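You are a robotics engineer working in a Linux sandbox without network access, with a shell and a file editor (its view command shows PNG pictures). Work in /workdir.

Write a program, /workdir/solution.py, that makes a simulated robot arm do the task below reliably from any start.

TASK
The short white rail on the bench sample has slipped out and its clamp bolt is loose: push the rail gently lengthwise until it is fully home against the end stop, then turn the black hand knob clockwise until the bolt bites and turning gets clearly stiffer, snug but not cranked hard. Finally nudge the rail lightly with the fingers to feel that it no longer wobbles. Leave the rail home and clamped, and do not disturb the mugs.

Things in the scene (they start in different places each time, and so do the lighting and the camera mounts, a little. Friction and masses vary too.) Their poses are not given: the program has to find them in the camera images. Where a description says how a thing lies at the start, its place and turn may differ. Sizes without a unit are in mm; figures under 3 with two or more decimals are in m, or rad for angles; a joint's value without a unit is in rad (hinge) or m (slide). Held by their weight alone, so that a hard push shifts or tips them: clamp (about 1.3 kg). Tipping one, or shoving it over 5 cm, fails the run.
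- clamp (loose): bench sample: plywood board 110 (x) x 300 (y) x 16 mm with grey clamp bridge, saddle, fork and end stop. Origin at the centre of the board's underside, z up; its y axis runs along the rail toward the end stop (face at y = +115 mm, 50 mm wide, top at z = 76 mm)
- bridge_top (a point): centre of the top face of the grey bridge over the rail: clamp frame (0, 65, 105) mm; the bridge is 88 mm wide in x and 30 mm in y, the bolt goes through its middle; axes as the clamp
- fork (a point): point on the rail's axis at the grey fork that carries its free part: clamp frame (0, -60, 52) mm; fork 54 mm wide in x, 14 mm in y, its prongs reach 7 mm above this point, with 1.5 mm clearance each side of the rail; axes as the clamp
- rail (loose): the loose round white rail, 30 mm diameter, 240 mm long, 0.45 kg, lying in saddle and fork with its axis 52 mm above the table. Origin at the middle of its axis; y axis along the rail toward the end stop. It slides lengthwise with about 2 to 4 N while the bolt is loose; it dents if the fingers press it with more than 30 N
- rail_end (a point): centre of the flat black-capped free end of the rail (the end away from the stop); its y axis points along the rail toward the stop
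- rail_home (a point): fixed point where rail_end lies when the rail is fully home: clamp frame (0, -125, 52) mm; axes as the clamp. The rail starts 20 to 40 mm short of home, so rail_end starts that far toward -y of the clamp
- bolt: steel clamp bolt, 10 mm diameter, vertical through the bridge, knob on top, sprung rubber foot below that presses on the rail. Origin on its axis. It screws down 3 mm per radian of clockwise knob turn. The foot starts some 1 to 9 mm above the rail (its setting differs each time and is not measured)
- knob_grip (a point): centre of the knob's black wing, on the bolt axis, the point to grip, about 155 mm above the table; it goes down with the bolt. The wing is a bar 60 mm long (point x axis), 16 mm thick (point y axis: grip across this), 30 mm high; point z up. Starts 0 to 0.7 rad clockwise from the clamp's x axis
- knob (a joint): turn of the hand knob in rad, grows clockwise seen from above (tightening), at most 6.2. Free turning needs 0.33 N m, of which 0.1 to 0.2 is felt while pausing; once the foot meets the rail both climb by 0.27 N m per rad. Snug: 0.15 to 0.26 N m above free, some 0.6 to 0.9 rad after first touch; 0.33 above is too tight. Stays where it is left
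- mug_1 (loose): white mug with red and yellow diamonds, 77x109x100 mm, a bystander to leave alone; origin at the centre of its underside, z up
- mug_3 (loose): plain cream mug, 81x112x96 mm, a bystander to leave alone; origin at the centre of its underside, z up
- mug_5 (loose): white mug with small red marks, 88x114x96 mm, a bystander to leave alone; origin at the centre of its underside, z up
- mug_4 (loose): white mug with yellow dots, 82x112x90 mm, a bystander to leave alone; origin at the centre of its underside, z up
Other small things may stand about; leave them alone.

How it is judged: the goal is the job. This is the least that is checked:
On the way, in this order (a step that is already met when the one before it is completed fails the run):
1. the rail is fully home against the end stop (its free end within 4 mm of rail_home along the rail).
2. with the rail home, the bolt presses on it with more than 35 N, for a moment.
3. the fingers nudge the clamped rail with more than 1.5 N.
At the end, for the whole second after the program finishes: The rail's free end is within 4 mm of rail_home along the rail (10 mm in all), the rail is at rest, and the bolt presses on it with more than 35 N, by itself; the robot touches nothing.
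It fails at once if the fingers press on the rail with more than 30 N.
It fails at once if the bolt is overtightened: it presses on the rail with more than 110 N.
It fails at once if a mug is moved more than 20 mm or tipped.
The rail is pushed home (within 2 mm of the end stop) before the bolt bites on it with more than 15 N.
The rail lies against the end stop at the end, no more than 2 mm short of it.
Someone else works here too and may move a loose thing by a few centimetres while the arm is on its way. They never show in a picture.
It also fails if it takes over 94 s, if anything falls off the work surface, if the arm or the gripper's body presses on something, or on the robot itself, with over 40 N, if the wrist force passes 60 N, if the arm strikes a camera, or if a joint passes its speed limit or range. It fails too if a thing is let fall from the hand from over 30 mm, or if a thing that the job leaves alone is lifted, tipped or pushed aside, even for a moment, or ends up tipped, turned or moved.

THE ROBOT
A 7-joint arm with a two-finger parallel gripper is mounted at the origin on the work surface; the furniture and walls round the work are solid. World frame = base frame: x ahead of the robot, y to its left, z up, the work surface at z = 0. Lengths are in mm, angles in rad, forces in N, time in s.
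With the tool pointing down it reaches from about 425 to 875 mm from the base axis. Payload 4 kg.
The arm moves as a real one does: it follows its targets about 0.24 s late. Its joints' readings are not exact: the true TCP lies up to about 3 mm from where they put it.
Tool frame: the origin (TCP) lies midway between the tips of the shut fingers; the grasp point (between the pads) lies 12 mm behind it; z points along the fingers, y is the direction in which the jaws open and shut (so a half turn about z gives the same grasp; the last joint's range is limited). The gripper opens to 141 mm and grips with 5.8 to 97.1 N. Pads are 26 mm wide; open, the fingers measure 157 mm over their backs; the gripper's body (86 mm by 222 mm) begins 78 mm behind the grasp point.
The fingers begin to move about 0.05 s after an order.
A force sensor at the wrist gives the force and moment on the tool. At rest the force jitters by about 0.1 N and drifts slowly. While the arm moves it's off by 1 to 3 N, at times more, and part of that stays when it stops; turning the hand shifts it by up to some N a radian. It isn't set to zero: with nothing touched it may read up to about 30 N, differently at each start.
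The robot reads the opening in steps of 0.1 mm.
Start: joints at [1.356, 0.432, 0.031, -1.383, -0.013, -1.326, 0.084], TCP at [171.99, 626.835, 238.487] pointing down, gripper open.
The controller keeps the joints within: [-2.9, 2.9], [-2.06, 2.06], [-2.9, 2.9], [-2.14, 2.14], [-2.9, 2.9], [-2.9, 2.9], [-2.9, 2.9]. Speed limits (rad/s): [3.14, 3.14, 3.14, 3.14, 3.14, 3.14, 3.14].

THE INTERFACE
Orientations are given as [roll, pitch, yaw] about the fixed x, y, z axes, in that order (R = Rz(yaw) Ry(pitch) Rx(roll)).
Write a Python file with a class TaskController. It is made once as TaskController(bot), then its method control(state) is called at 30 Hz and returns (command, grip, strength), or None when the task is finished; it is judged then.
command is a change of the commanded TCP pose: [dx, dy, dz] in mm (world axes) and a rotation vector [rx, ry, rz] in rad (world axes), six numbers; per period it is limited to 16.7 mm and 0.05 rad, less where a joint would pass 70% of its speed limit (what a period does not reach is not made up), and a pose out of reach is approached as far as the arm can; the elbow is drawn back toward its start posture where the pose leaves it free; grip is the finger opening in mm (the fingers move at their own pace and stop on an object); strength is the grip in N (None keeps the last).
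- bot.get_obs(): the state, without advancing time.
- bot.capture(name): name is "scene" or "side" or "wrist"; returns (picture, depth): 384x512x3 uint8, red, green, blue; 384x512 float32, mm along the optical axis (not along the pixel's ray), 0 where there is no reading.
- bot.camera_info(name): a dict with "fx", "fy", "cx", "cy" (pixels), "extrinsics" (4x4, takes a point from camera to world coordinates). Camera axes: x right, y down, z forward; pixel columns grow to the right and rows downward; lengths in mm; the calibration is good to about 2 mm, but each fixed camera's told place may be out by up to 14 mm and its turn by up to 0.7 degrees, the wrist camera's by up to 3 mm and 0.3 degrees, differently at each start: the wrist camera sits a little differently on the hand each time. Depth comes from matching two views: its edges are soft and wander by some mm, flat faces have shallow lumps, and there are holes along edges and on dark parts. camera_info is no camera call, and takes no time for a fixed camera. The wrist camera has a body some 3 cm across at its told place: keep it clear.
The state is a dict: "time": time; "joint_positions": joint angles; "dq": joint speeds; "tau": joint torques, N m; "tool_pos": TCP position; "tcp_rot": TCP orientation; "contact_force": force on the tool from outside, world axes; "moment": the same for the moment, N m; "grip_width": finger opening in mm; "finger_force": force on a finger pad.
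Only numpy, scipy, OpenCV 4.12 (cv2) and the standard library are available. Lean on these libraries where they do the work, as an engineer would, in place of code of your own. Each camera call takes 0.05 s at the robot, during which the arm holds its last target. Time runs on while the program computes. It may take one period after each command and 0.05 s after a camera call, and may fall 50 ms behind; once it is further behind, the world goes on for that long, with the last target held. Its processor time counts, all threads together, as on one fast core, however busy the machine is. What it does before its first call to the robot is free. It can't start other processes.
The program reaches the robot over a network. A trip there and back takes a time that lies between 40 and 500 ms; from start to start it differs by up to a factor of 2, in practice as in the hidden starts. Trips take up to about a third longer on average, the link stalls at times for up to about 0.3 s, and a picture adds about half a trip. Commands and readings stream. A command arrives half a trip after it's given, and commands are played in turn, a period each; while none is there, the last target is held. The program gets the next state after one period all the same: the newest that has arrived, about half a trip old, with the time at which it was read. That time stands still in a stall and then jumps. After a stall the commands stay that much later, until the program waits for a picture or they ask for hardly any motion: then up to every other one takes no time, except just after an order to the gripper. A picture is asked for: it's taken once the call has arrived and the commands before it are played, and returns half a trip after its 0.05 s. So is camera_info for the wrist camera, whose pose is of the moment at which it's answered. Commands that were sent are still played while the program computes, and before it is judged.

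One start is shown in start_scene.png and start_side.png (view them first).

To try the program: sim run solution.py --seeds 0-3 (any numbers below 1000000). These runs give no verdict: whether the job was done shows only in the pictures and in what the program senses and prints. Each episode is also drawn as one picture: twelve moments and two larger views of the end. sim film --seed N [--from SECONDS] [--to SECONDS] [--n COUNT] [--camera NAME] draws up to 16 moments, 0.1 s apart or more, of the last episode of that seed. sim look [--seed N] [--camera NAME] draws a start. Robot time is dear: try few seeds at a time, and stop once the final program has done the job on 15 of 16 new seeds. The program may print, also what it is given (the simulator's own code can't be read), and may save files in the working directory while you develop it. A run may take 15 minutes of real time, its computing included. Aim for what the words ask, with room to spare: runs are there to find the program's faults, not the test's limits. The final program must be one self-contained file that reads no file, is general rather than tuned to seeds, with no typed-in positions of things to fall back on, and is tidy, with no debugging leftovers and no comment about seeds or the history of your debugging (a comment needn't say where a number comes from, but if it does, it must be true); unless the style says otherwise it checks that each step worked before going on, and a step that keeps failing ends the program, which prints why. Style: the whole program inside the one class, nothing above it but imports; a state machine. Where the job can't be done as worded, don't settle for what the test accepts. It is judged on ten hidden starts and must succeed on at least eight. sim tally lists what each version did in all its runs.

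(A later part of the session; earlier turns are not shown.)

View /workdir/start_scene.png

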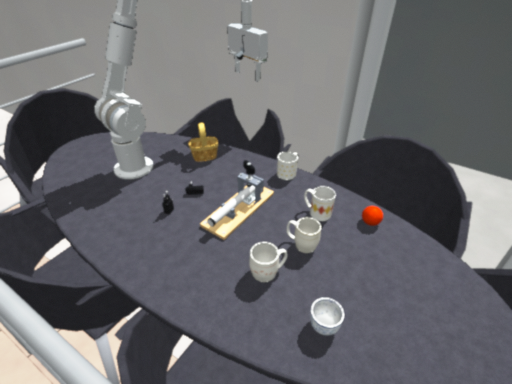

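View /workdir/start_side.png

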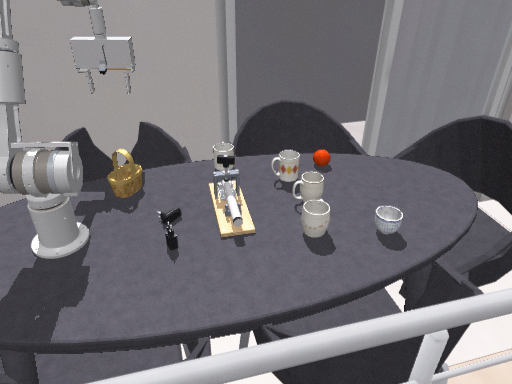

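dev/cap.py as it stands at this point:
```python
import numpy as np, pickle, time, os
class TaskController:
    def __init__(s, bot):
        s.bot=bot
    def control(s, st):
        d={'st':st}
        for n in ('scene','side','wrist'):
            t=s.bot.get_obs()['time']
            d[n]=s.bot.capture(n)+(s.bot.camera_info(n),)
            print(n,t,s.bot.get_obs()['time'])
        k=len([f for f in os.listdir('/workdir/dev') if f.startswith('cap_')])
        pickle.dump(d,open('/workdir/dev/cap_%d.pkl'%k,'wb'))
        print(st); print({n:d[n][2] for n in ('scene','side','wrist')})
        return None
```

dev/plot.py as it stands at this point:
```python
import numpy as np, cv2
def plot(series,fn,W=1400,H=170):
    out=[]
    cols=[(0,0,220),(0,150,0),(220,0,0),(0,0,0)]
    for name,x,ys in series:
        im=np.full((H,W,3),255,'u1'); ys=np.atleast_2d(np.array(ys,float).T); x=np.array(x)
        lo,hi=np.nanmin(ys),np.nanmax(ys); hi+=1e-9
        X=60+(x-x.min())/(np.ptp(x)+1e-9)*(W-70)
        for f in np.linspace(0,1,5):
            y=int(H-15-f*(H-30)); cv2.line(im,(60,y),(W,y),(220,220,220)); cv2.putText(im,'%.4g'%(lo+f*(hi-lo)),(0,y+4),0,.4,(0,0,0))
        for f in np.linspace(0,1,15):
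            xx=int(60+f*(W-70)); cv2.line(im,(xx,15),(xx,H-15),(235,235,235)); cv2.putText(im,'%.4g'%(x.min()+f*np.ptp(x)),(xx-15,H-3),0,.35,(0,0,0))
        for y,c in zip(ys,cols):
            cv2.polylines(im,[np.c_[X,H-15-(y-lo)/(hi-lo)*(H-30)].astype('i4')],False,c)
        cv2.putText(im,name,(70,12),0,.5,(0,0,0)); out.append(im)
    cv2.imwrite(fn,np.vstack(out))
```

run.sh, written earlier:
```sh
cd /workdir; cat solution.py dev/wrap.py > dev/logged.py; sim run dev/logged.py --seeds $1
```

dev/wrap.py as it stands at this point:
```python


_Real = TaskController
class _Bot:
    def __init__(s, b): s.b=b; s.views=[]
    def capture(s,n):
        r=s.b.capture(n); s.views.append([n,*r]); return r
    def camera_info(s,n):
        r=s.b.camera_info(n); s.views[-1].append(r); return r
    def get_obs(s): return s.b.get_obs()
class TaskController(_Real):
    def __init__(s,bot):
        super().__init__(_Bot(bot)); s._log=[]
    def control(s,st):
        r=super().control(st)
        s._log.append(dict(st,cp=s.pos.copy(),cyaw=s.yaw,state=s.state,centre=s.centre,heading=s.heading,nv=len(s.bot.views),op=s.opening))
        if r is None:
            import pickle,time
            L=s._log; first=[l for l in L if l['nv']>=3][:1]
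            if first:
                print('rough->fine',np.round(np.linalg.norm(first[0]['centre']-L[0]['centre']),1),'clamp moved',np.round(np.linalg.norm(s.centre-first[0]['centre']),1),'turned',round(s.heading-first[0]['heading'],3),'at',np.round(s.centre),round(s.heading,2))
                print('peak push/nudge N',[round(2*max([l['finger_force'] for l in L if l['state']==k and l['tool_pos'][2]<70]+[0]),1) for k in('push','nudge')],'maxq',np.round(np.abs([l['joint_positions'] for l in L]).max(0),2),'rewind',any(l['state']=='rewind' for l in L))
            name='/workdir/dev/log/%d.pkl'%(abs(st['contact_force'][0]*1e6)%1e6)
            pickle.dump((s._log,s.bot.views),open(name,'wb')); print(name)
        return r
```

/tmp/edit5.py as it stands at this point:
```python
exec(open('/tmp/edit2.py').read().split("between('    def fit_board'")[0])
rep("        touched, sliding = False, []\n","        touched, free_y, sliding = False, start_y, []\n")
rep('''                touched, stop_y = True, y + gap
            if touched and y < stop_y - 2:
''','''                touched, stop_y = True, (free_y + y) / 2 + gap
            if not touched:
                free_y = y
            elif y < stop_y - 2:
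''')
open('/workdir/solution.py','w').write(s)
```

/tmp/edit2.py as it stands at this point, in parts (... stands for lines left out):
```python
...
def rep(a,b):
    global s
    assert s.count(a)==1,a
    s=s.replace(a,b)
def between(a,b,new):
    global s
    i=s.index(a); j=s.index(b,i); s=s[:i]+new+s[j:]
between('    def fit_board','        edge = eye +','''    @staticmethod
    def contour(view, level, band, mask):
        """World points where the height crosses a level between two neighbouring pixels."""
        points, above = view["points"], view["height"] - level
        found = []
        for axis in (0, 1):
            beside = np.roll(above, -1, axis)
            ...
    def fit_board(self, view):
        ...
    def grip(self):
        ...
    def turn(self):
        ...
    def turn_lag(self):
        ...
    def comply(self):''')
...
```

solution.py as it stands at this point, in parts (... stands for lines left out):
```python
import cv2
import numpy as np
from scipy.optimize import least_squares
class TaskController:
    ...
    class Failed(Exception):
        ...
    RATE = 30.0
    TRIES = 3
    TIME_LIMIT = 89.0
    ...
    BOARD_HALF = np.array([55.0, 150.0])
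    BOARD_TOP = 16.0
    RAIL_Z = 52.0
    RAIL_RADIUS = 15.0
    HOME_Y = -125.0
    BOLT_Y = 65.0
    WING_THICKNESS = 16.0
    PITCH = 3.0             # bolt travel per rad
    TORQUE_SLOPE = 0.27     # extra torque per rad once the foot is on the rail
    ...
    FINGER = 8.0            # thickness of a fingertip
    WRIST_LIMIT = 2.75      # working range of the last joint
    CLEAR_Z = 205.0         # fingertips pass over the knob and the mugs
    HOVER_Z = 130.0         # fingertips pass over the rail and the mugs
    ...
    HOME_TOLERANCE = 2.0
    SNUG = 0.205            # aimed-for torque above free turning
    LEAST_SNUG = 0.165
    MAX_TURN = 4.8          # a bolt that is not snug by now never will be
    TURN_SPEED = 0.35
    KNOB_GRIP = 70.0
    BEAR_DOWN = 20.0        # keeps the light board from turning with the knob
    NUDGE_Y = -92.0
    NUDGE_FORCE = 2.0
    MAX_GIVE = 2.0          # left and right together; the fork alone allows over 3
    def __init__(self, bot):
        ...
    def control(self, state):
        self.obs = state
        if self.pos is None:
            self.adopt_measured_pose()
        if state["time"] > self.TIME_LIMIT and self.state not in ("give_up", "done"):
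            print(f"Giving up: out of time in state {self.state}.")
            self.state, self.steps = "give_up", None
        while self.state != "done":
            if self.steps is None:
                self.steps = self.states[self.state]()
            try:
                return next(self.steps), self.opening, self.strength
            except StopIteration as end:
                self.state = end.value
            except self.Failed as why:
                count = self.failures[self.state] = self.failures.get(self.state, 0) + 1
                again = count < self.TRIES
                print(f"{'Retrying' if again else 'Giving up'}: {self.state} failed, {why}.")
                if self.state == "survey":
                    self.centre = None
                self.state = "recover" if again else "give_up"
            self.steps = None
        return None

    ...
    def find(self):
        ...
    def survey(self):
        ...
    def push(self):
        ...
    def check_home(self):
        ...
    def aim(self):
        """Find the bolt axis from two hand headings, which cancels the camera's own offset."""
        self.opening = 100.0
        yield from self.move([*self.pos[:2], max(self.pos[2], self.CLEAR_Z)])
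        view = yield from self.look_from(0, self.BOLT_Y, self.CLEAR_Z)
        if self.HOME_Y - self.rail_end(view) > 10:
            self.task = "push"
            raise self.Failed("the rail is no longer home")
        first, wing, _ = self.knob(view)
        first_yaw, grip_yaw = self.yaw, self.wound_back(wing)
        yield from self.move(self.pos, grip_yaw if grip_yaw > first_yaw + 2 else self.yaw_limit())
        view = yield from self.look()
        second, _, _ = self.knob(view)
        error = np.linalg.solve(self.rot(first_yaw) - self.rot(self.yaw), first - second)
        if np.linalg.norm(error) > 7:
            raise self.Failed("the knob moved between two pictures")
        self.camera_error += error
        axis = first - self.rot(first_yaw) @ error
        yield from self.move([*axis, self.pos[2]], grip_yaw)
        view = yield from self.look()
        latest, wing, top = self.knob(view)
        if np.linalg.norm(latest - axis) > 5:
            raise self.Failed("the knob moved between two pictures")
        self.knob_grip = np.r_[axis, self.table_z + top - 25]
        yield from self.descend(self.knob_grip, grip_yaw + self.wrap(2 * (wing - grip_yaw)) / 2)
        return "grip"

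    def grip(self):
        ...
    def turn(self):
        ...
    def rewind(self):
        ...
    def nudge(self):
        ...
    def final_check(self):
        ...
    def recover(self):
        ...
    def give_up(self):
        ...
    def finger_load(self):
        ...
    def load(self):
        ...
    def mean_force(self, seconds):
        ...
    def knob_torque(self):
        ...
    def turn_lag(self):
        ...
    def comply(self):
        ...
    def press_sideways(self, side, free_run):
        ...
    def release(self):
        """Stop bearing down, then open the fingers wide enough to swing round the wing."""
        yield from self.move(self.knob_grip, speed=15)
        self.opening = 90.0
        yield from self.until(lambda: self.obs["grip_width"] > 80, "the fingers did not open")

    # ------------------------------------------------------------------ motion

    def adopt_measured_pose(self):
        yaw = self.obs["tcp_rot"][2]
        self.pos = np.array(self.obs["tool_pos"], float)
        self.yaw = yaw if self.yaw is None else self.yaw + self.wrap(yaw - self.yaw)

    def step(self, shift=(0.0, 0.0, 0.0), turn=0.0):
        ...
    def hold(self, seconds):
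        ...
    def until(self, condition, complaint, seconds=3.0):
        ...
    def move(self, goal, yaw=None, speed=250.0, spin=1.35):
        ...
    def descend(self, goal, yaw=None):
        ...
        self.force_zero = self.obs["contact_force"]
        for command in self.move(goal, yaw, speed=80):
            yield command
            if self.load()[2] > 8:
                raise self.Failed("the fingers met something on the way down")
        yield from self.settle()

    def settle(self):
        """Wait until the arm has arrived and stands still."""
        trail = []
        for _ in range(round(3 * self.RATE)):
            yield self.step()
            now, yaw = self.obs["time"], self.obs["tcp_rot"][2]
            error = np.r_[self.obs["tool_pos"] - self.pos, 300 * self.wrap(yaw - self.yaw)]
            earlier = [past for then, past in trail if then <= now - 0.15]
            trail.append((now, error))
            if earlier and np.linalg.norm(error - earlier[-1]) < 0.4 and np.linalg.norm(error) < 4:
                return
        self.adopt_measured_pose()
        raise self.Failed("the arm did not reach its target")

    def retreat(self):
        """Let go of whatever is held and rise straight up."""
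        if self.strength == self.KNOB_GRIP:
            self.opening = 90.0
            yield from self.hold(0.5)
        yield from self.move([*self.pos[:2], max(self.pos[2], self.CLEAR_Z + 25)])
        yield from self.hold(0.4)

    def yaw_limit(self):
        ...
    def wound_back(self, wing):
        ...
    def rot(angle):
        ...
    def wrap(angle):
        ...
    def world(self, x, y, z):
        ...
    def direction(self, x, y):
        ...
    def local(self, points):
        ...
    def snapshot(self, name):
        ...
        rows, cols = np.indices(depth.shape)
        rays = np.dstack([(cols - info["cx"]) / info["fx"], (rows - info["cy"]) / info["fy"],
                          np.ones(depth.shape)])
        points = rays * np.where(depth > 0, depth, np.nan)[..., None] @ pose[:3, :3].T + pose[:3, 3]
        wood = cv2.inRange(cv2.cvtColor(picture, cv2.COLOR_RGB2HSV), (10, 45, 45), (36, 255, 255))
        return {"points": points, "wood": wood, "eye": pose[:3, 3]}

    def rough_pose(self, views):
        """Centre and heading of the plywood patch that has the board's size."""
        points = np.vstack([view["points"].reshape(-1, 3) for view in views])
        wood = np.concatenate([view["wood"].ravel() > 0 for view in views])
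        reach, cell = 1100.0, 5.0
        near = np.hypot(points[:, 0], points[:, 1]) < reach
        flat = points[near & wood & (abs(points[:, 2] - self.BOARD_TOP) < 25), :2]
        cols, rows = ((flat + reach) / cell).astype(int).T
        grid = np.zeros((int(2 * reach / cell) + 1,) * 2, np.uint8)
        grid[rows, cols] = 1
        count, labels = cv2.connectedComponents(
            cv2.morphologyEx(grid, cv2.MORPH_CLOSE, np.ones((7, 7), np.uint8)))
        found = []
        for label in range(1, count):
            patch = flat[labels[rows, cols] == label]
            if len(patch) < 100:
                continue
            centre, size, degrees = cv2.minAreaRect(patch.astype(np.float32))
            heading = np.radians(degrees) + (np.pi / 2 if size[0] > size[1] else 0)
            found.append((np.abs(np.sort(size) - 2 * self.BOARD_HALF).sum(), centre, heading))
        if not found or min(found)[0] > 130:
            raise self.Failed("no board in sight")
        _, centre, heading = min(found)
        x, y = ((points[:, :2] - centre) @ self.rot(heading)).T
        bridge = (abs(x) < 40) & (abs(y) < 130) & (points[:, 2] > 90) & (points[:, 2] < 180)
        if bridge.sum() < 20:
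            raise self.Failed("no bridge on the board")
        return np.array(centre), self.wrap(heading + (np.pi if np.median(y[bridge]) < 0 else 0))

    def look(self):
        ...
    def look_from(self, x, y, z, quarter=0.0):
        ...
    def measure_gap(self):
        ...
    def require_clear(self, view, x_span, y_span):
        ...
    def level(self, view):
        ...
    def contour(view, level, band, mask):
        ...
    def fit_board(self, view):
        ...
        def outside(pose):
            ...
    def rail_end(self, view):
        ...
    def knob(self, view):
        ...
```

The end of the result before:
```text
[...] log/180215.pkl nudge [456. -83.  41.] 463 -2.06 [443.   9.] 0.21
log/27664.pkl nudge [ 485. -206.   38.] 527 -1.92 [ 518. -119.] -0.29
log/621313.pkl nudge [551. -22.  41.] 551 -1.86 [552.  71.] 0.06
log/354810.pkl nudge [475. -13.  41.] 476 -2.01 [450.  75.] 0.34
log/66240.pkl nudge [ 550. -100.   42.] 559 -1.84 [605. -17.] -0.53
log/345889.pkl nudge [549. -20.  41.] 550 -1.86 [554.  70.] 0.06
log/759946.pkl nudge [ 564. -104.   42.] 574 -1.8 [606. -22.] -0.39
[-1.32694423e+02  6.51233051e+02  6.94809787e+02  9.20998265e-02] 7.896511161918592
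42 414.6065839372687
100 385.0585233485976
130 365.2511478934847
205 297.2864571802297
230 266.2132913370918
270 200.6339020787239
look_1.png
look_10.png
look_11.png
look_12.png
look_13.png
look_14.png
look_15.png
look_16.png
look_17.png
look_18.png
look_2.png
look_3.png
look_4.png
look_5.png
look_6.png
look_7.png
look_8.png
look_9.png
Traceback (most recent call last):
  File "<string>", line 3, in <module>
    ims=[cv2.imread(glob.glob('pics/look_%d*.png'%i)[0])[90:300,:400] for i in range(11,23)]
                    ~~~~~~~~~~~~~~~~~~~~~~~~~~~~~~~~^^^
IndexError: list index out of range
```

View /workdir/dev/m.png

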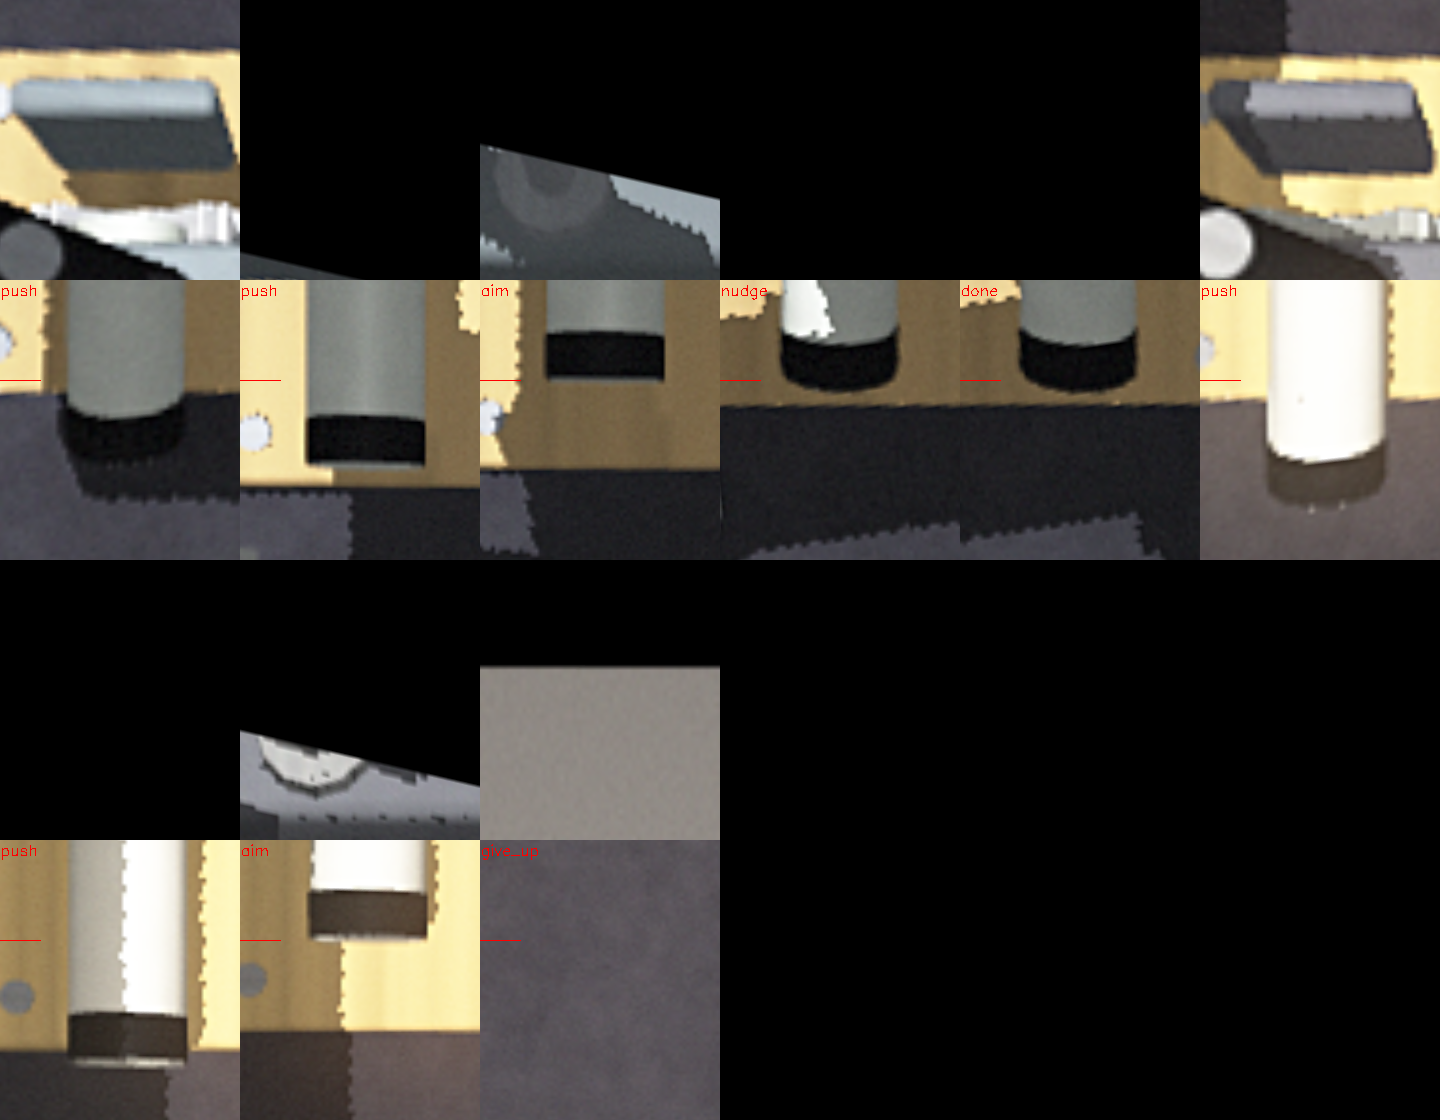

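```bash
cd /workdir; sim run solution.py --seeds 100-107 | grep -v drawn
```

```text
seed 100: ran (62.52 s, 0.19 s of it while the program computed)
  peaks (forces smoothed over 0.04 s; joint_speed as a share of its limit): {'wrist_N': 30.51, 'joint_speed': 0.42}
  printed:
    Rail home: stop felt, gap -0.2 mm.
    Knob snug after 3.03 rad: 0.20 N m above free turning.
    Rail firm: it gives 0.3 mm between 2 N each way.
    Done: the rail is clamped and home, gap -1.3 mm.
seed 101: ran (76.8 s, 0.45 s of it while the program computed)
  peaks (forces smoothed over 0.04 s; joint_speed as a share of its limit): {'wrist_N': 31.01, 'joint_speed': 0.41}
  printed:
    Rail home: stop felt, gap 0.2 mm.
    Retrying: aim failed, the arm did not reach its target.
    Knob snug after 2.80 rad: 0.22 N m above free turning.
    Rail firm: it gives 0.3 mm between 2 N each way.
    Done: the rail is clamped and home, gap -1.2 mm.
seed 102: ran (63.06 s, 0.21 s of it while the program computed)
  peaks (forces smoothed over 0.04 s; joint_speed as a share of its limit): {'wrist_N': 31.16, 'joint_speed': 0.43}
  printed:
    Rail home: stop felt, gap -0.8 mm.
    Knob snug after 2.72 rad: 0.20 N m above free turning.
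    Rail firm: it gives 0.3 mm between 2 N each way.
    Done: the rail is clamped and home, gap -0.7 mm.
seed 103: ran (68.42 s, 0.33 s of it while the program computed)
  peaks (forces smoothed over 0.04 s; joint_speed as a share of its limit): {'wrist_N': 32.1, 'joint_speed': 0.51}
  printed:
    Rail home: stop felt, gap -0.6 mm.
    Knob snug after 2.45 rad: 0.18 N m above free turning.
    Rail firm: it gives 0.4 mm between 2 N each way.
    Done: the rail is clamped and home, gap -1.1 mm.
seed 104: ran (4.23 s)
  peaks (forces smoothed over 0.04 s; joint_speed as a share of its limit): {'wrist_N': 0.02, 'joint_speed': 0.0}
  printed:
    Retrying: find failed, no board in sight.
    Retrying: find failed, no board in sight.
    Giving up: find failed, no board in sight.
seed 105: ran (66.58 s, 0.43 s of it while the program computed)
  peaks (forces smoothed over 0.04 s; joint_speed as a share of its limit): {'wrist_N': 31.46, 'joint_speed': 0.42}
  printed:
    Rail home: stop felt, gap 0.1 mm.
    Knob snug after 2.91 rad: 0.21 N m above free turning.
    Rail firm: it gives 0.4 mm between 2 N each way.
    Done: the rail is clamped and home, gap -0.1 mm.
seed 106: ran (80.08 s, 0.4 s of it while the program computed)
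  peaks (forces smoothed over 0.04 s; joint_speed as a share of its limit): {'wrist_N': 30.06, 'joint_speed': 0.43}
  printed:
    Rail home: stop felt, gap -0.9 mm.
    Knob snug after 3.57 rad: 0.20 N m above free turning.
    Rail firm: it gives 0.3 mm between 2 N each way.
    Done: the rail is clamped and home, gap -0.2 mm.
seed 107: ran (65.28 s, 0.64 s of it while the program computed)
  peaks (forces smoothed over 0.04 s; joint_speed as a share of its limit): {'wrist_N': 24.83, 'joint_speed': 0.45}
  printed:
    Rail home: stop felt, gap 0.1 mm.
    Knob snug after 2.16 rad: 0.21 N m above free turning.
    Rail firm: it gives 0.4 mm between 2 N each way.
    Done: the rail is clamped and home, gap -1.0 mm.
8 run
```

```bash
cd /workdir; sh dev/run.sh 104; sh dev/run.sh 101
```

```text
seed 104: stopped at 3.02 s: the program stopped with an error, or used up its computing time (3.02 s, 0.13 s of it while the program computed)
  peaks (forces smoothed over 0.04 s; joint_speed as a share of its limit): {'wrist_N': 0.02, 'joint_speed': 0.0}
  printed:
    Traceback (most recent call last):
      File "/workdir/dev/logged.py", line 615, in control
        print('rough->fine',np.round(np.linalg.norm(first[0]['centre']-L[0]['centre']),1),'clamp moved',np.round(np.linalg.norm(s.centre-first[0]['centre']),1),'turned',round(s.heading-first[0]['heading'],3),'at',np.round(s.centre),round(s.heading,2))
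                                                    ~~~~~~~~~~~~~~~~~~^~~~~~~~~~~~~~~
    TypeError: unsupported operand type(s) for -: 'NoneType' and 'NoneType'
    Retrying: find failed, no board in sight.
    Retrying: find failed, no board in sight.
    Giving up: find failed, no board in sight.
seed 104 drawn, picture: /workdir/pics/film_28_104.png
1 run
seed 101: ran (78.02 s, 0.17 s of it while the program computed)
  peaks (forces smoothed over 0.04 s; joint_speed as a share of its limit): {'wrist_N': 30.96, 'joint_speed': 0.41}
  printed:
    Rail home: stop felt, gap -0.9 mm.
    Retrying: aim failed, the arm did not reach its target.
    Knob snug after 2.74 rad: 0.20 N m above free turning.
    Rail firm: it gives 0.4 mm between 2 N each way.
    Done: the rail is clamped and home, gap -0.4 mm.
    rough->fine 2.7 clamp moved 3.0 turned 0.002 at [683.  49.] 0.08
    peak push/nudge N [3.1, 3.5] maxq [1.35 0.69 0.37 1.56 0.18 1.44 2.29] rewind False
    /workdir/dev/log/418596.pkl
seed 101 drawn, picture: /workdir/pics/film_29_101.png
1 run
```

```bash
cd /workdir; sed -i "s/first=\[l for l in L if l\['nv'\]>=3\]\[:1\]/first=[l for l in L if l['nv']>=3 and L[0]['centre'] is not None and s.centre is not None][:1]/" dev/wrap.py; sim run dev/cap.py --seeds 104 >/dev/null; cd dev; python3 - <<'E'
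import pickle,numpy as np,cv2,glob
from plot import plot
d=pickle.load(open(sorted(glob.glob('cap_*.pkl'))[-1],'rb')); r=[]
for n in('scene','side'):
    im=d[n][0]; w=cv2.inRange(cv2.cvtColor(im,cv2.COLOR_RGB2HSV),(10,45,45),(36,255,255))
    r.append(np.vstack([im[...,::-1],np.dstack([w]*3)]))
cv2.imwrite('m.png',np.hstack(r))
L,V=pickle.load(open('log/418596.pkl','rb')); L=[l for l in L if 20<l['time']<47]
g=lambda k:np.array([l[k] for l in L]); t=g('time')
plot([('err',t,np.clip(g('tool_pos')-g('cp'),-8,8)),('yawerr',t,np.clip((g('tcp_rot')[:,2]-g('cyaw')+np.pi)%(2*np.pi)-np.pi,-.03,.03)),('z',t,g('cp')[:,2]),('q',t,g('joint_positions')[:,[0,2,4]]),('q7',t,g('joint_positions')[:,6])],'m2.png')
E
```

View /workdir/dev/m.png

View /workdir/dev/m2.png

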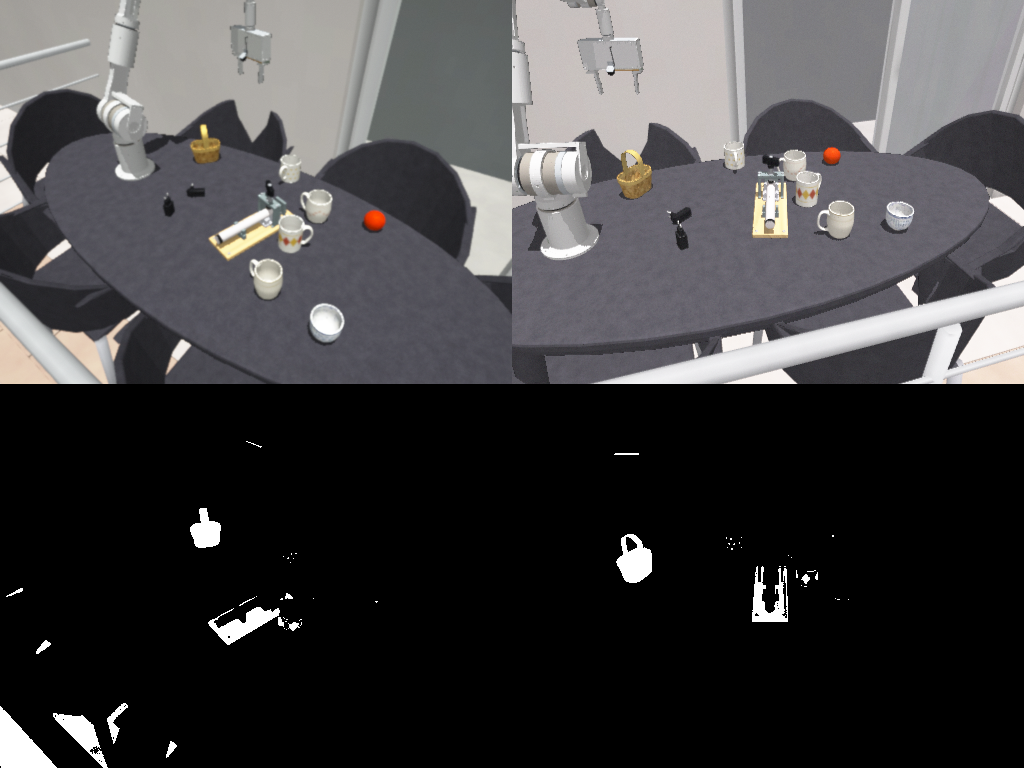

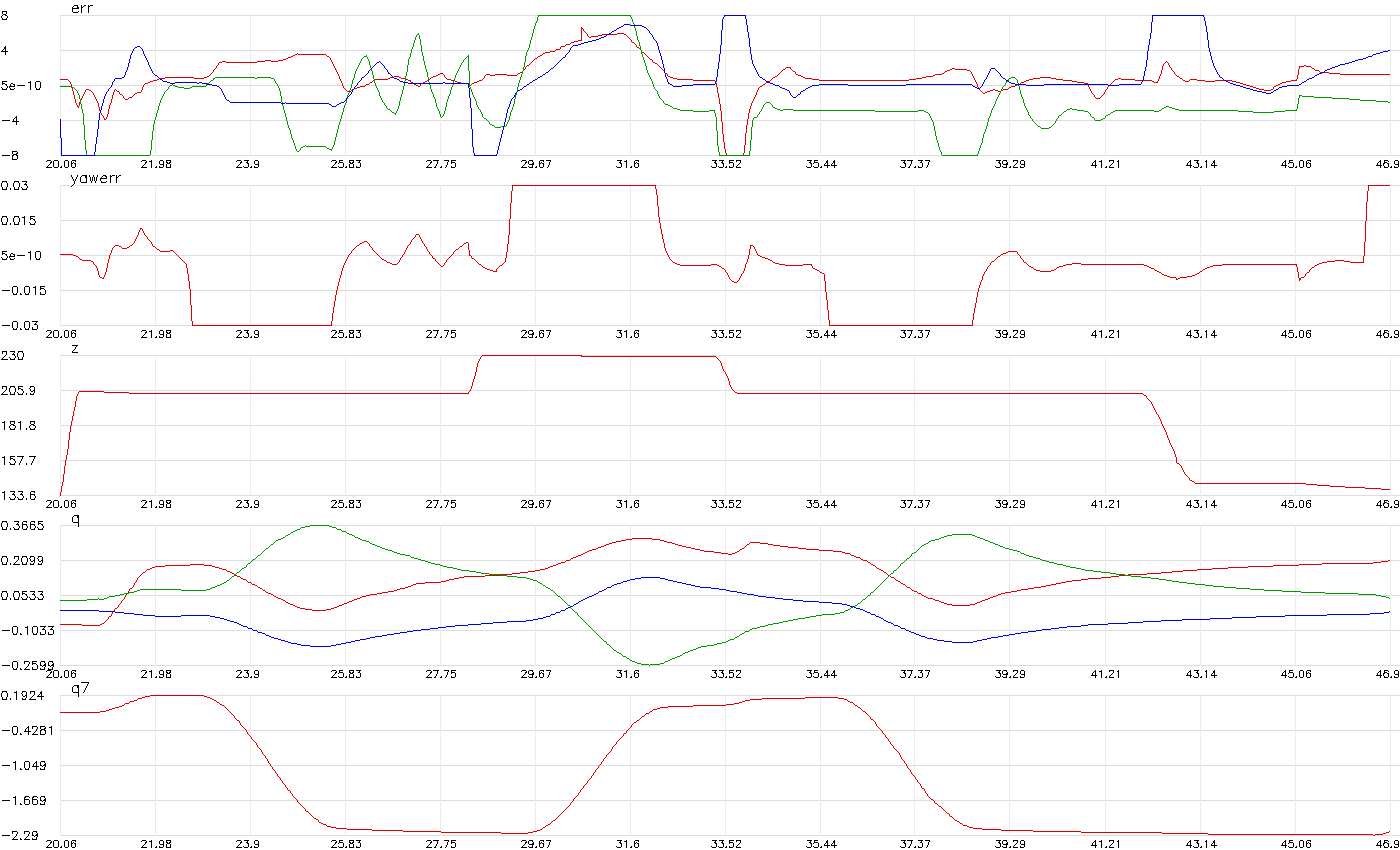

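```bash
cd /workdir; cat > /tmp/edit6.py <<'E'
exec(open('/tmp/edit2.py').read().split("between('    def fit_board'")[0])
between('    def rough_pose','        x, y = ((points[:, :2] - centre)','''    def rough_pose(self, views):
        """Centre and heading of the board, by matching its rectangle to a plan of the plywood."""
        points = np.vstack([view["points"].reshape(-1, 3) for view in views])
        wood = np.concatenate([view["wood"].ravel() > 0 for view in views])
        reach, cell = 1000.0, 8.0
        near = np.hypot(points[:, 0], points[:, 1]) < reach
        flat = points[near & wood & (abs(points[:, 2] - self.BOARD_TOP) < 25), :2]
        cols, rows = np.round((flat + reach) / cell).astype(int).T
        plan = np.zeros((int(2 * reach / cell) + 1,) * 2, np.float32)
        plan[rows, cols] = 1
        offsets = cell * np.dstack(np.meshgrid(np.arange(-26, 27), np.arange(-26, 27)))
        matches = []
        for heading in np.radians(np.arange(0, 180, 4)):
            outside = (abs(offsets @ self.rot(heading)) - self.BOARD_HALF).max(axis=-1)
            template = np.select([outside < 4, outside < 35], [1.0, -1.0]).astype(np.float32)
            _, score, _, place = cv2.minMaxLoc(cv2.filter2D(plan, -1, template))
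            matches.append((score, place, heading))
        score, place, heading = max(matches)
        if score * cell ** 2 < 0.2 * np.prod(2 * self.BOARD_HALF):
            raise self.Failed("no board in sight")
        centre = cell * np.array(place) - reach
''')
rep("return np.array(centre), self.wrap(heading","return centre, self.wrap(heading")
rep("yield from self.move(self.pos, grip_yaw if grip_yaw > first_yaw + 2 else self.yaw_limit())","yield from self.move(self.pos, max(grip_yaw, min(first_yaw + 2, self.yaw_limit())))")
between('    def adopt_measured_pose','    def step(','')
rep("            self.adopt_measured_pose()\n        if state","            self.pos, self.yaw = np.array(state[\"tool_pos\"], float), state[\"tcp_rot\"][2]\n        if state")
between('    def settle','    def retreat','''    def settle(self):
        """Wait until the arm has arrived and stands still; it may sway after a wrist swing."""
        lever = 300.0   # weighs an error of heading against one of position
        trail = []
        for _ in range(round(7 * self.RATE)):
            yield self.step()
            now = self.obs["time"]
            error = np.r_[self.obs["tool_pos"] - self.pos, lever * self.turn_lag()]
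            earlier = [past for then, past in trail if then <= now - 0.15]
            trail.append((now, error))
            if earlier and np.linalg.norm(error - earlier[-1]) < 0.4 and np.linalg.norm(error) < 4:
                return
        # The robot drops motion it cannot make, so count from where the arm really is.
        missed = np.mean([error for _, error in trail[-60:]], axis=0)
        self.pos, self.yaw = self.pos + missed[:3], self.yaw + missed[3] / lever
        raise self.Failed("the arm did not reach its target")

''')
open('/workdir/solution.py','w').write(s)
E
python3 /tmp/edit6.py; cat > dev/off4.py <<'E'
import pickle,sys,numpy as np,glob,time,cv2
src=open('/workdir/solution.py').read().replace("        if score * cell","        self.sc=score*64/33000; self.plan=plan\n        if score * cell"); exec(src); T=TaskController
class B:
    def capture(s,n): return s.v[n][0],s.v[n][1]
    def camera_info(s,n): return s.v[n][2]
def go(v,truth=None):
    b=B(); b.v=v; t=T(b); vs=[t.snapshot(n) for n in('scene','side')]; t0=time.time(); c,h=t.rough_pose(vs); dt=time.time()-t0; sc=t.sc
    # what scores best once the board is blanked out
    for w in vs: w['wood'][(abs((w['points'][...,:2]-c)@t.rot(h))<[85,180]).all(-1)]=0
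    try: t.rough_pose(vs)
    except T.Failed: pass
    print(c,round(h,2),'score %.2f rival %.2f  %.2fs'%(sc,t.sc,dt),'' if truth is None else (np.round(c-truth[0]),round(h-truth[1],2)))
for f in glob.glob('/workdir/dev/cap_*.pkl'): go(pickle.load(open(f,'rb')))
for f in glob.glob('/workdir/dev/log/*.pkl'):
    L,V=pickle.load(open(f,'rb')); l=[l for l in L if l['nv']>=3][0]
    go({v[0]:v[1:] for v in V[:2]},(l['centre'],l['heading']))
for f in glob.glob('/workdir/dev/e1_*.pkl'):
    D,L=pickle.load(open(f,'rb'))
    for v,st in D['v'][2:5]:
        b=B(); b.v={'wrist':v}; t=T(b); t.yaw=0; t.centre,t.heading=D['coarse']; w=t.snapshot('wrist'); t.level(w); t.fit_board(w); print(t.centre,t.heading,t.knob(w))
E
python3 dev/off4.py
```

```text
[624. -16.] -0.28 score 0.62 rival 0.22  1.32s 
[600. -24.] -0.35 score 0.65 rival 0.16  1.31s 
[512. -48.] -0.14 score 0.79 rival 0.20  1.24s (array([10., -5.]), np.float64(-0.04))
[456.  72.] 0.35 score 0.69 rival 0.19  1.38s (array([ 5., -2.]), np.float64(-0.01))
[456.  72.] 0.35 score 0.67 rival 0.20  1.18s (array([ 5., -2.]), np.float64(-0.01))
[456.  16.] -0.07 score 0.51 rival 0.15  1.04s (array([  9., -11.]), np.float64(0.11))
[488. -72.] -0.21 score 0.45 rival 0.14  0.86s (array([-3.,  7.]), np.float64(0.01))
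[560.  40.] 0.21 score 0.41 rival 0.17  1.08s (array([-6., -0.]), np.float64(-0.01))
[576.  56.] -0.35 score 0.58 rival 0.18  1.33s (array([9., 1.]), np.float64(-0.02))
[584. -72.] -0.35 score 0.76 rival 0.15  1.02s (array([-10., -12.]), np.float64(-0.01))
[600. -24.] -0.42 score 0.64 rival 0.15  1.36s (array([-4.,  1.]), np.float64(-0.03))
[448.  -8.] 0.21 score 0.59 rival 0.23  1.15s (array([  5., -14.]), np.float64(-0.02))
[ 520. -112.] -0.35 score 0.63 rival 0.15  1.01s (array([3., 6.]), np.float64(-0.07))
[560.  72.] 0.0 score 0.72 rival 0.27  1.20s (array([7., 3.]), np.float64(-0.06))
[456.  72.] 0.35 score 0.70 rival 0.19  1.35s (array([ 5., -2.]), np.float64(-0.01))
[600. -24.] -0.35 score 0.64 rival 0.16  1.33s (array([-4.,  1.]), np.float64(0.04))
[560.  72.] 0.0 score 0.74 rival 0.25  1.25s (array([7., 3.]), np.float64(-0.06))
[600. -24.] -0.35 score 0.65 rival 0.17  1.09s (array([-4.,  1.]), np.float64(0.04))
[680.  32.] 0.07 score 0.60 rival 0.19  1.33s (array([ -3., -14.]), np.float64(-0.0))
[604.90252302 -24.19451637] -0.38744017864125185 (array([631.01885986,  36.2521286 ]), np.float64(2.3651330574960596), np.float64(167.7785870090739))
[607.10141042 -25.20457894] -0.3918273170994983 (array([632.65582275,  36.53061295]), np.float64(2.3871199822976994), np.float64(167.63604354192455))
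[606.52262781 -24.56022878] -0.39206193845274523 (array([632.16363525,  37.55423355]), np.float64(2.3731158162845447), np.float64(167.89027656133237))
[450.5197704   74.79133077] 0.3561726320077797 (array([428.80883789, 136.7441864 ]), np.float64(3.1159631902071974), np.float64(168.47967813734337))
[450.76889482  72.69047625] 0.35903325516194784 (array([428.32818604, 134.43821716]), np.float64(3.1051014877013094), np.float64(168.252369113637))
[452.3190323   71.51257029] 0.3574222949702939 (array([428.88012695, 133.67242432]), np.float64(3.1185635006955508), np.float64(168.45049305543134))
```

```bash
cd /workdir; cat > /tmp/edit7.py <<'E'
exec(open('/tmp/edit2.py').read().split("between('    def fit_board'")[0])
rep("cv2.filter2D(plan, -1, template)","cv2.matchTemplate(plan, template, cv2.TM_CCORR)")
rep("reach, cell = 1000.0, 8.0","reach, cell, half = 1100.0, 8.0, 26     # half: the template's half width in cells")
rep("        offsets = cell * np.dstack(np.meshgrid(np.arange(-26, 27), np.arange(-26, 27)))\n","        ticks = cell * np.arange(-half, half + 1)\n        offsets = np.dstack(np.meshgrid(ticks, ticks))\n")
rep("cell * np.array(place) - reach","cell * (np.array(place) + half) - reach")
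open('/workdir/solution.py','w').write(s)
E
python3 /tmp/edit7.py; python3 dev/off4.py | head -19; sim run solution.py --seeds 104,101 | grep -v drawn
```

```text
[628. -12.] -0.28 score 0.61 rival 0.22  0.18s 
[604. -28.] -0.35 score 0.64 rival 0.16  0.15s 
[516. -44.] -0.14 score 0.78 rival 0.20  0.15s (array([14., -1.]), np.float64(-0.04))
[460.  68.] 0.35 score 0.71 rival 0.18  0.14s (array([ 9., -6.]), np.float64(-0.01))
[460.  68.] 0.35 score 0.71 rival 0.20  0.18s (array([ 9., -6.]), np.float64(-0.01))
[452.  20.] -0.14 score 0.50 rival 0.16  0.12s (array([ 5., -7.]), np.float64(0.04))
[ 484. -100.] -0.21 score 0.47 rival 0.14  0.14s (array([ -7., -21.]), np.float64(0.01))
[556.  44.] 0.21 score 0.42 rival 0.16  0.13s (array([-10.,   4.]), np.float64(-0.01))
[580.  68.] -0.35 score 0.57 rival 0.19  0.14s (array([13., 13.]), np.float64(-0.02))
[588. -68.] -0.35 score 0.78 rival 0.16  0.14s (array([-6., -8.]), np.float64(-0.01))
[604. -28.] -0.42 score 0.63 rival 0.15  0.14s (array([-0., -3.]), np.float64(-0.03))
[452. -12.] 0.21 score 0.57 rival 0.24  0.13s (array([  9., -18.]), np.float64(-0.02))
[ 524. -108.] -0.35 score 0.64 rival 0.14  0.14s (array([ 7., 10.]), np.float64(-0.07))
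[564.  68.] 0.0 score 0.71 rival 0.26  0.11s (array([11., -1.]), np.float64(-0.06))
[460.  68.] 0.35 score 0.72 rival 0.18  0.12s (array([ 9., -6.]), np.float64(-0.01))
[604. -28.] -0.42 score 0.63 rival 0.15  0.12s (array([ 0., -3.]), np.float64(-0.03))
[564.  68.] 0.0 score 0.71 rival 0.25  0.10s (array([11., -1.]), np.float64(-0.06))
[604. -28.] -0.42 score 0.64 rival 0.17  0.09s (array([-0., -3.]), np.float64(-0.03))
[684.  28.] 0.07 score 0.57 rival 0.19  0.12s (array([  1., -18.]), np.float64(-0.0))
seed 104: ran (58.43 s, 0.12 s of it while the program computed)
  peaks (forces smoothed over 0.04 s; joint_speed as a share of its limit): {'wrist_N': 31.04, 'joint_speed': 0.41}
  printed:
    Rail home: stop felt, gap 0.0 mm.
    Knob snug after 1.76 rad: 0.21 N m above free turning.
    Rail firm: it gives 0.3 mm between 2 N each way.
    Done: the rail is clamped and home, gap -0.3 mm.
seed 101: ran (64.88 s, 0.31 s of it while the program computed)
  peaks (forces smoothed over 0.04 s; joint_speed as a share of its limit): {'wrist_N': 30.22, 'joint_speed': 0.41}
  printed:
    Rail home: stop felt, gap -0.1 mm.
    Knob snug after 2.74 rad: 0.20 N m above free turning.
    Rail firm: it gives 0.4 mm between 2 N each way.
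    Done: the rail is clamped and home, gap -0.1 mm.
2 run
```

```bash
cd /workdir; sim run solution.py --seeds 200-207 | grep -v drawn
```

```text
seed 200: ran (67.42 s, 0.23 s of it while the program computed)
  peaks (forces smoothed over 0.04 s; joint_speed as a share of its limit): {'wrist_N': 30.79, 'joint_speed': 0.46}
  printed:
    Rail home: stop felt, gap -1.2 mm.
    Knob snug after 3.09 rad: 0.19 N m above free turning.
    Rail firm: it gives 0.4 mm between 2 N each way.
    Done: the rail is clamped and home, gap -0.7 mm.
seed 201: ran (58.33 s, 0.36 s of it while the program computed)
  peaks (forces smoothed over 0.04 s; joint_speed as a share of its limit): {'wrist_N': 19.82, 'joint_speed': 0.43}
  printed:
    Rail home: stop felt, gap -0.8 mm.
    Knob snug after 1.34 rad: 0.20 N m above free turning.
    Rail firm: it gives 0.3 mm between 2 N each way.
    Done: the rail is clamped and home, gap -0.2 mm.
seed 202: ran (63.12 s, 0.17 s of it while the program computed)
  peaks (forces smoothed over 0.04 s; joint_speed as a share of its limit): {'wrist_N': 22.34, 'joint_speed': 0.42}
  printed:
    Rail home: stop felt, gap -0.3 mm.
    Knob snug after 1.93 rad: 0.20 N m above free turning.
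    Rail firm: it gives 0.3 mm between 2 N each way.
    Done: the rail is clamped and home, gap -0.2 mm.
seed 203: ran (59.29 s, 0.13 s of it while the program computed)
  peaks (forces smoothed over 0.04 s; joint_speed as a share of its limit): {'wrist_N': 31.35, 'joint_speed': 0.41}
  printed:
    Rail home: stop felt, gap -0.8 mm.
    Knob snug after 1.63 rad: 0.21 N m above free turning.
    Rail firm: it gives 0.3 mm between 2 N each way.
    Done: the rail is clamped and home, gap -0.8 mm.
seed 204: ran (60.48 s, 0.12 s of it while the program computed)
  peaks (forces smoothed over 0.04 s; joint_speed as a share of its limit): {'wrist_N': 30.57, 'joint_speed': 0.44}
  printed:
    Rail home: stop felt, gap -0.0 mm.
    Knob snug after 1.67 rad: 0.19 N m above free turning.
    Rail firm: it gives 0.3 mm between 2 N each way.
    Done: the rail is clamped and home, gap -0.4 mm.
seed 205: ran (58.78 s, 0.16 s of it while the program computed)
  peaks (forces smoothed over 0.04 s; joint_speed as a share of its limit): {'wrist_N': 30.82, 'joint_speed': 0.43}
  printed:
    Rail home: stop felt, gap -0.4 mm.
    Knob snug after 1.68 rad: 0.20 N m above free turning.
    Rail firm: it gives 0.3 mm between 2 N each way.
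    Done: the rail is clamped and home, gap -0.6 mm.
seed 206: ran (59.29 s, 0.21 s of it while the program computed)
  peaks (forces smoothed over 0.04 s; joint_speed as a share of its limit): {'wrist_N': 31.75, 'joint_speed': 0.42}
  printed:
    Rail home: stop felt, gap 0.1 mm.
    Knob snug after 1.68 rad: 0.20 N m above free turning.
    Rail firm: it gives 0.4 mm between 2 N each way.
    Done: the rail is clamped and home, gap -0.2 mm.
seed 207: ran (56.44 s, 0.17 s of it while the program computed)
  peaks (forces smoothed over 0.04 s; joint_speed as a share of its limit): {'wrist_N': 19.66, 'joint_speed': 0.43}
  printed:
    Rail home: stop felt, gap -1.1 mm.
    Knob snug after 1.44 rad: 0.20 N m above free turning.
    Rail firm: it gives 0.4 mm between 2 N each way.
    Done: the rail is clamped and home, gap -0.9 mm.
8 run
```

```bash
cd /workdir; sim run solution.py --seeds 208-215 | tee /tmp/o | grep -v drawn; grep drawn /tmp/o | tail -1; cp $(grep drawn /tmp/o | tail -1 | awk '{print $NF}') dev/last.png; sim tally
```

View /workdir/dev/last.png

```text
seed 208: ran (66.18 s, 0.17 s of it while the program computed)
  peaks (forces smoothed over 0.04 s; joint_speed as a share of its limit): {'wrist_N': 30.98, 'joint_speed': 0.42}
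  printed:
    Rail home: stop felt, gap -0.6 mm.
    Knob snug after 3.41 rad: 0.20 N m above free turning.
    Rail firm: it gives 0.3 mm between 2 N each way.
    Done: the rail is clamped and home, gap -1.2 mm.
seed 209: ran (65.62 s, 0.4 s of it while the program computed)
  peaks (forces smoothed over 0.04 s; joint_speed as a share of its limit): {'wrist_N': 30.91, 'joint_speed': 0.42}
  printed:
    Rail home: stop felt, gap -0.5 mm.
    Knob snug after 3.10 rad: 0.20 N m above free turning.
    Rail firm: it gives 0.3 mm between 2 N each way.
    Done: the rail is clamped and home, gap -0.6 mm.
seed 210: ran (61.35 s, 0.38 s of it while the program computed)
  peaks (forces smoothed over 0.04 s; joint_speed as a share of its limit): {'wrist_N': 31.57, 'joint_speed': 0.5}
  printed:
    Rail home: stop felt, gap 0.0 mm.
    Knob snug after 2.05 rad: 0.19 N m above free turning.
    Rail firm: it gives 0.3 mm between 2 N each way.
    Done: the rail is clamped and home, gap 0.1 mm.
seed 211: ran (64.35 s, 0.11 s of it while the program computed)
  peaks (forces smoothed over 0.04 s; joint_speed as a share of its limit): {'wrist_N': 31.18, 'joint_speed': 0.48}
  printed:
    Rail home: stop felt, gap 0.1 mm.
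    Knob snug after 2.51 rad: 0.20 N m above free turning.
    Rail firm: it gives 0.3 mm between 2 N each way.
    Done: the rail is clamped and home, gap -0.5 mm.
seed 212: ran (64.33 s, 0.17 s of it while the program computed)
  peaks (forces smoothed over 0.04 s; joint_speed as a share of its limit): {'wrist_N': 30.89, 'joint_speed': 0.46}
  printed:
    Rail home: stop felt, gap -0.1 mm.
    Knob snug after 2.16 rad: 0.19 N m above free turning.
    Rail firm: it gives 0.3 mm between 2 N each way.
    Done: the rail is clamped and home, gap -0.2 mm.
seed 213: ran (63.73 s, 0.14 s of it while the program computed)
  peaks (forces smoothed over 0.04 s; joint_speed as a share of its limit): {'wrist_N': 32.16, 'joint_speed': 0.42}
  printed:
    Rail home: stop felt, gap -1.1 mm.
    Knob snug after 3.59 rad: 0.21 N m above free turning.
    Rail firm: it gives 0.3 mm between 2 N each way.
    Done: the rail is clamped and home, gap -1.1 mm.
seed 214: ran (65.33 s, 0.07 s of it while the program computed)
  peaks (forces smoothed over 0.04 s; joint_speed as a share of its limit): {'wrist_N': 31.81, 'joint_speed': 0.48}
  printed:
    Rail home: stop felt, gap 0.0 mm.
    Knob snug after 2.18 rad: 0.22 N m above free turning.
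    Rail firm: it gives 0.3 mm between 2 N each way.
    Done: the rail is clamped and home, gap -0.6 mm.
seed 215: ran (65.05 s, 0.09 s of it while the program computed)
  peaks (forces smoothed over 0.04 s; joint_speed as a share of its limit): {'wrist_N': 31.52, 'joint_speed': 0.42}
  printed:
    Rail home: stop felt, gap 0.1 mm.
    Knob snug after 2.60 rad: 0.21 N m above free turning.
    Rail firm: it gives 0.3 mm between 2 N each way.
    Done: the rail is clamped and home, gap 0.2 mm.
8 run
seed 215 drawn, picture: /workdir/pics/film_48_215.png
version 1, dev/cap.py: 2 runs, on seeds 0,104; peak wrist force 0 N, highest fall 0 mm, largest shift of a thing to be left alone 0 mm
version 2, dev/e1.py: 2 runs, on seeds 0-1; peak wrist force 3 N, highest fall 0 mm, largest shift of a thing to be left alone 0 mm
version 3, dev/logged.py: 2 runs, on seeds 0-1; peak wrist force 18 N, highest fall 0 mm, largest shift of a thing to be left alone 0 mm
version 4, dev/logged.py: 3 runs, on seeds 0-2; peak wrist force 33 N, highest fall 0 mm, largest shift of a thing to be left alone 0 mm
version 5, dev/loose.py: 1 runs, on seeds 3; peak wrist force 3 N, highest fall 0 mm, largest shift of a thing to be left alone 0 mm
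version 6, dev/logged.py: 4 runs, on seeds 3-6; peak wrist force 34 N, highest fall 0 mm, largest shift of a thing to be left alone 0 mm
version 7, dev/rew.py: 2 runs, on seeds 0-1; peak wrist force 30 N, highest fall 0 mm, largest shift of a thing to be left alone 0 mm
version 8, dev/logged.py: 6 runs, on seeds 7-10,101,104; peak wrist force 32 N, highest fall 0 mm, largest shift of a thing to be left alone 0 mm
version 9, solution.py: 8 runs, on seeds 100-107; peak wrist force 32 N, highest fall 0 mm, largest shift of a thing to be left alone 0 mm
version 10, solution.py as it stands: 18 runs, on seeds 101,104,200-215; peak wrist force 32 N, highest fall 0 mm, largest shift of a thing to be left alone 0 mm
```

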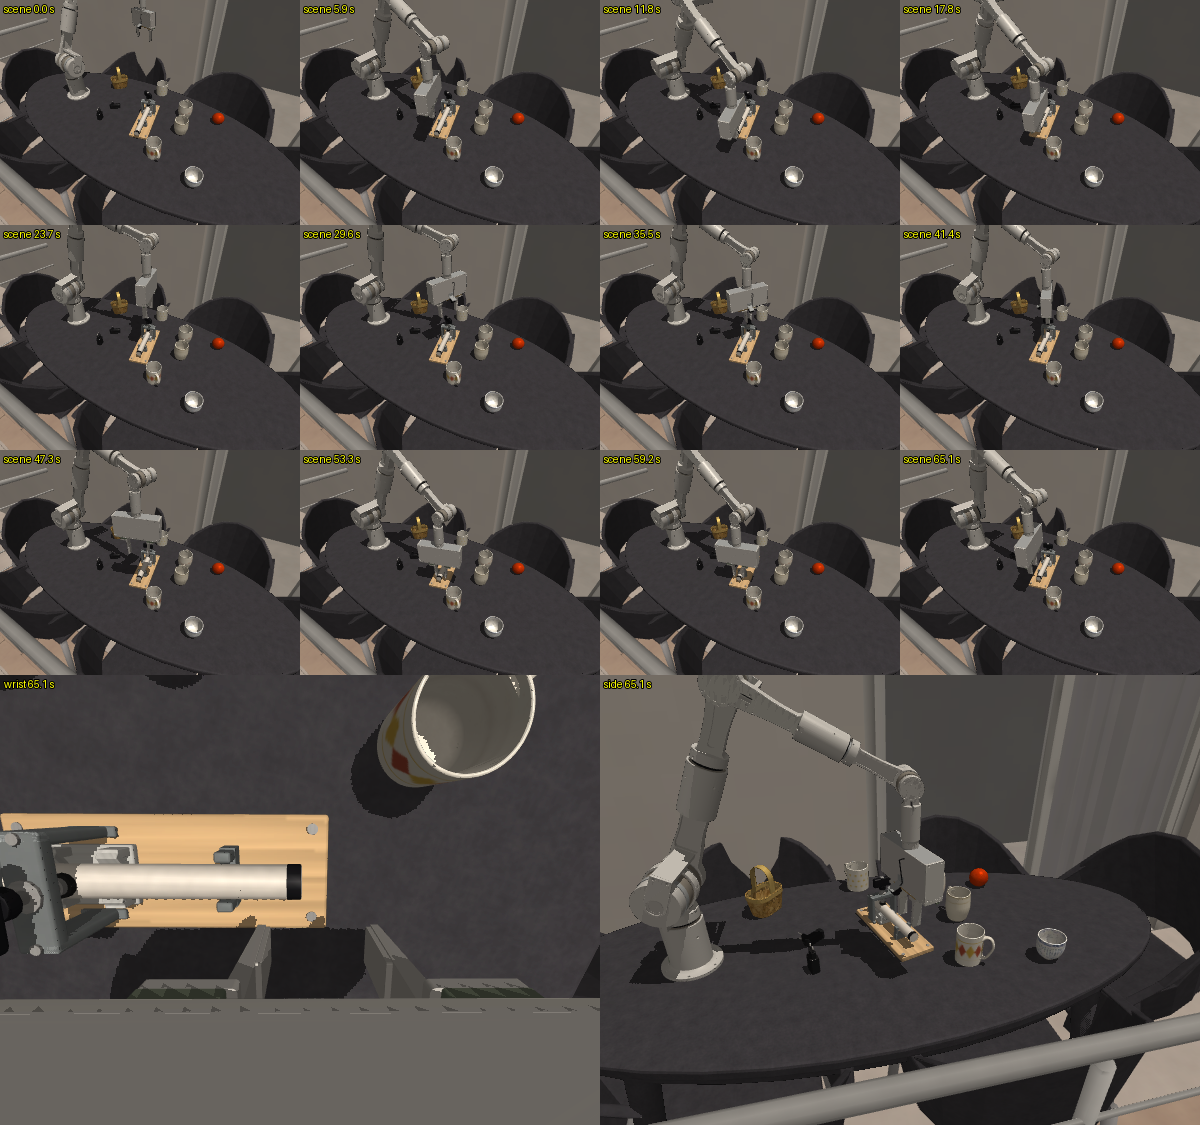

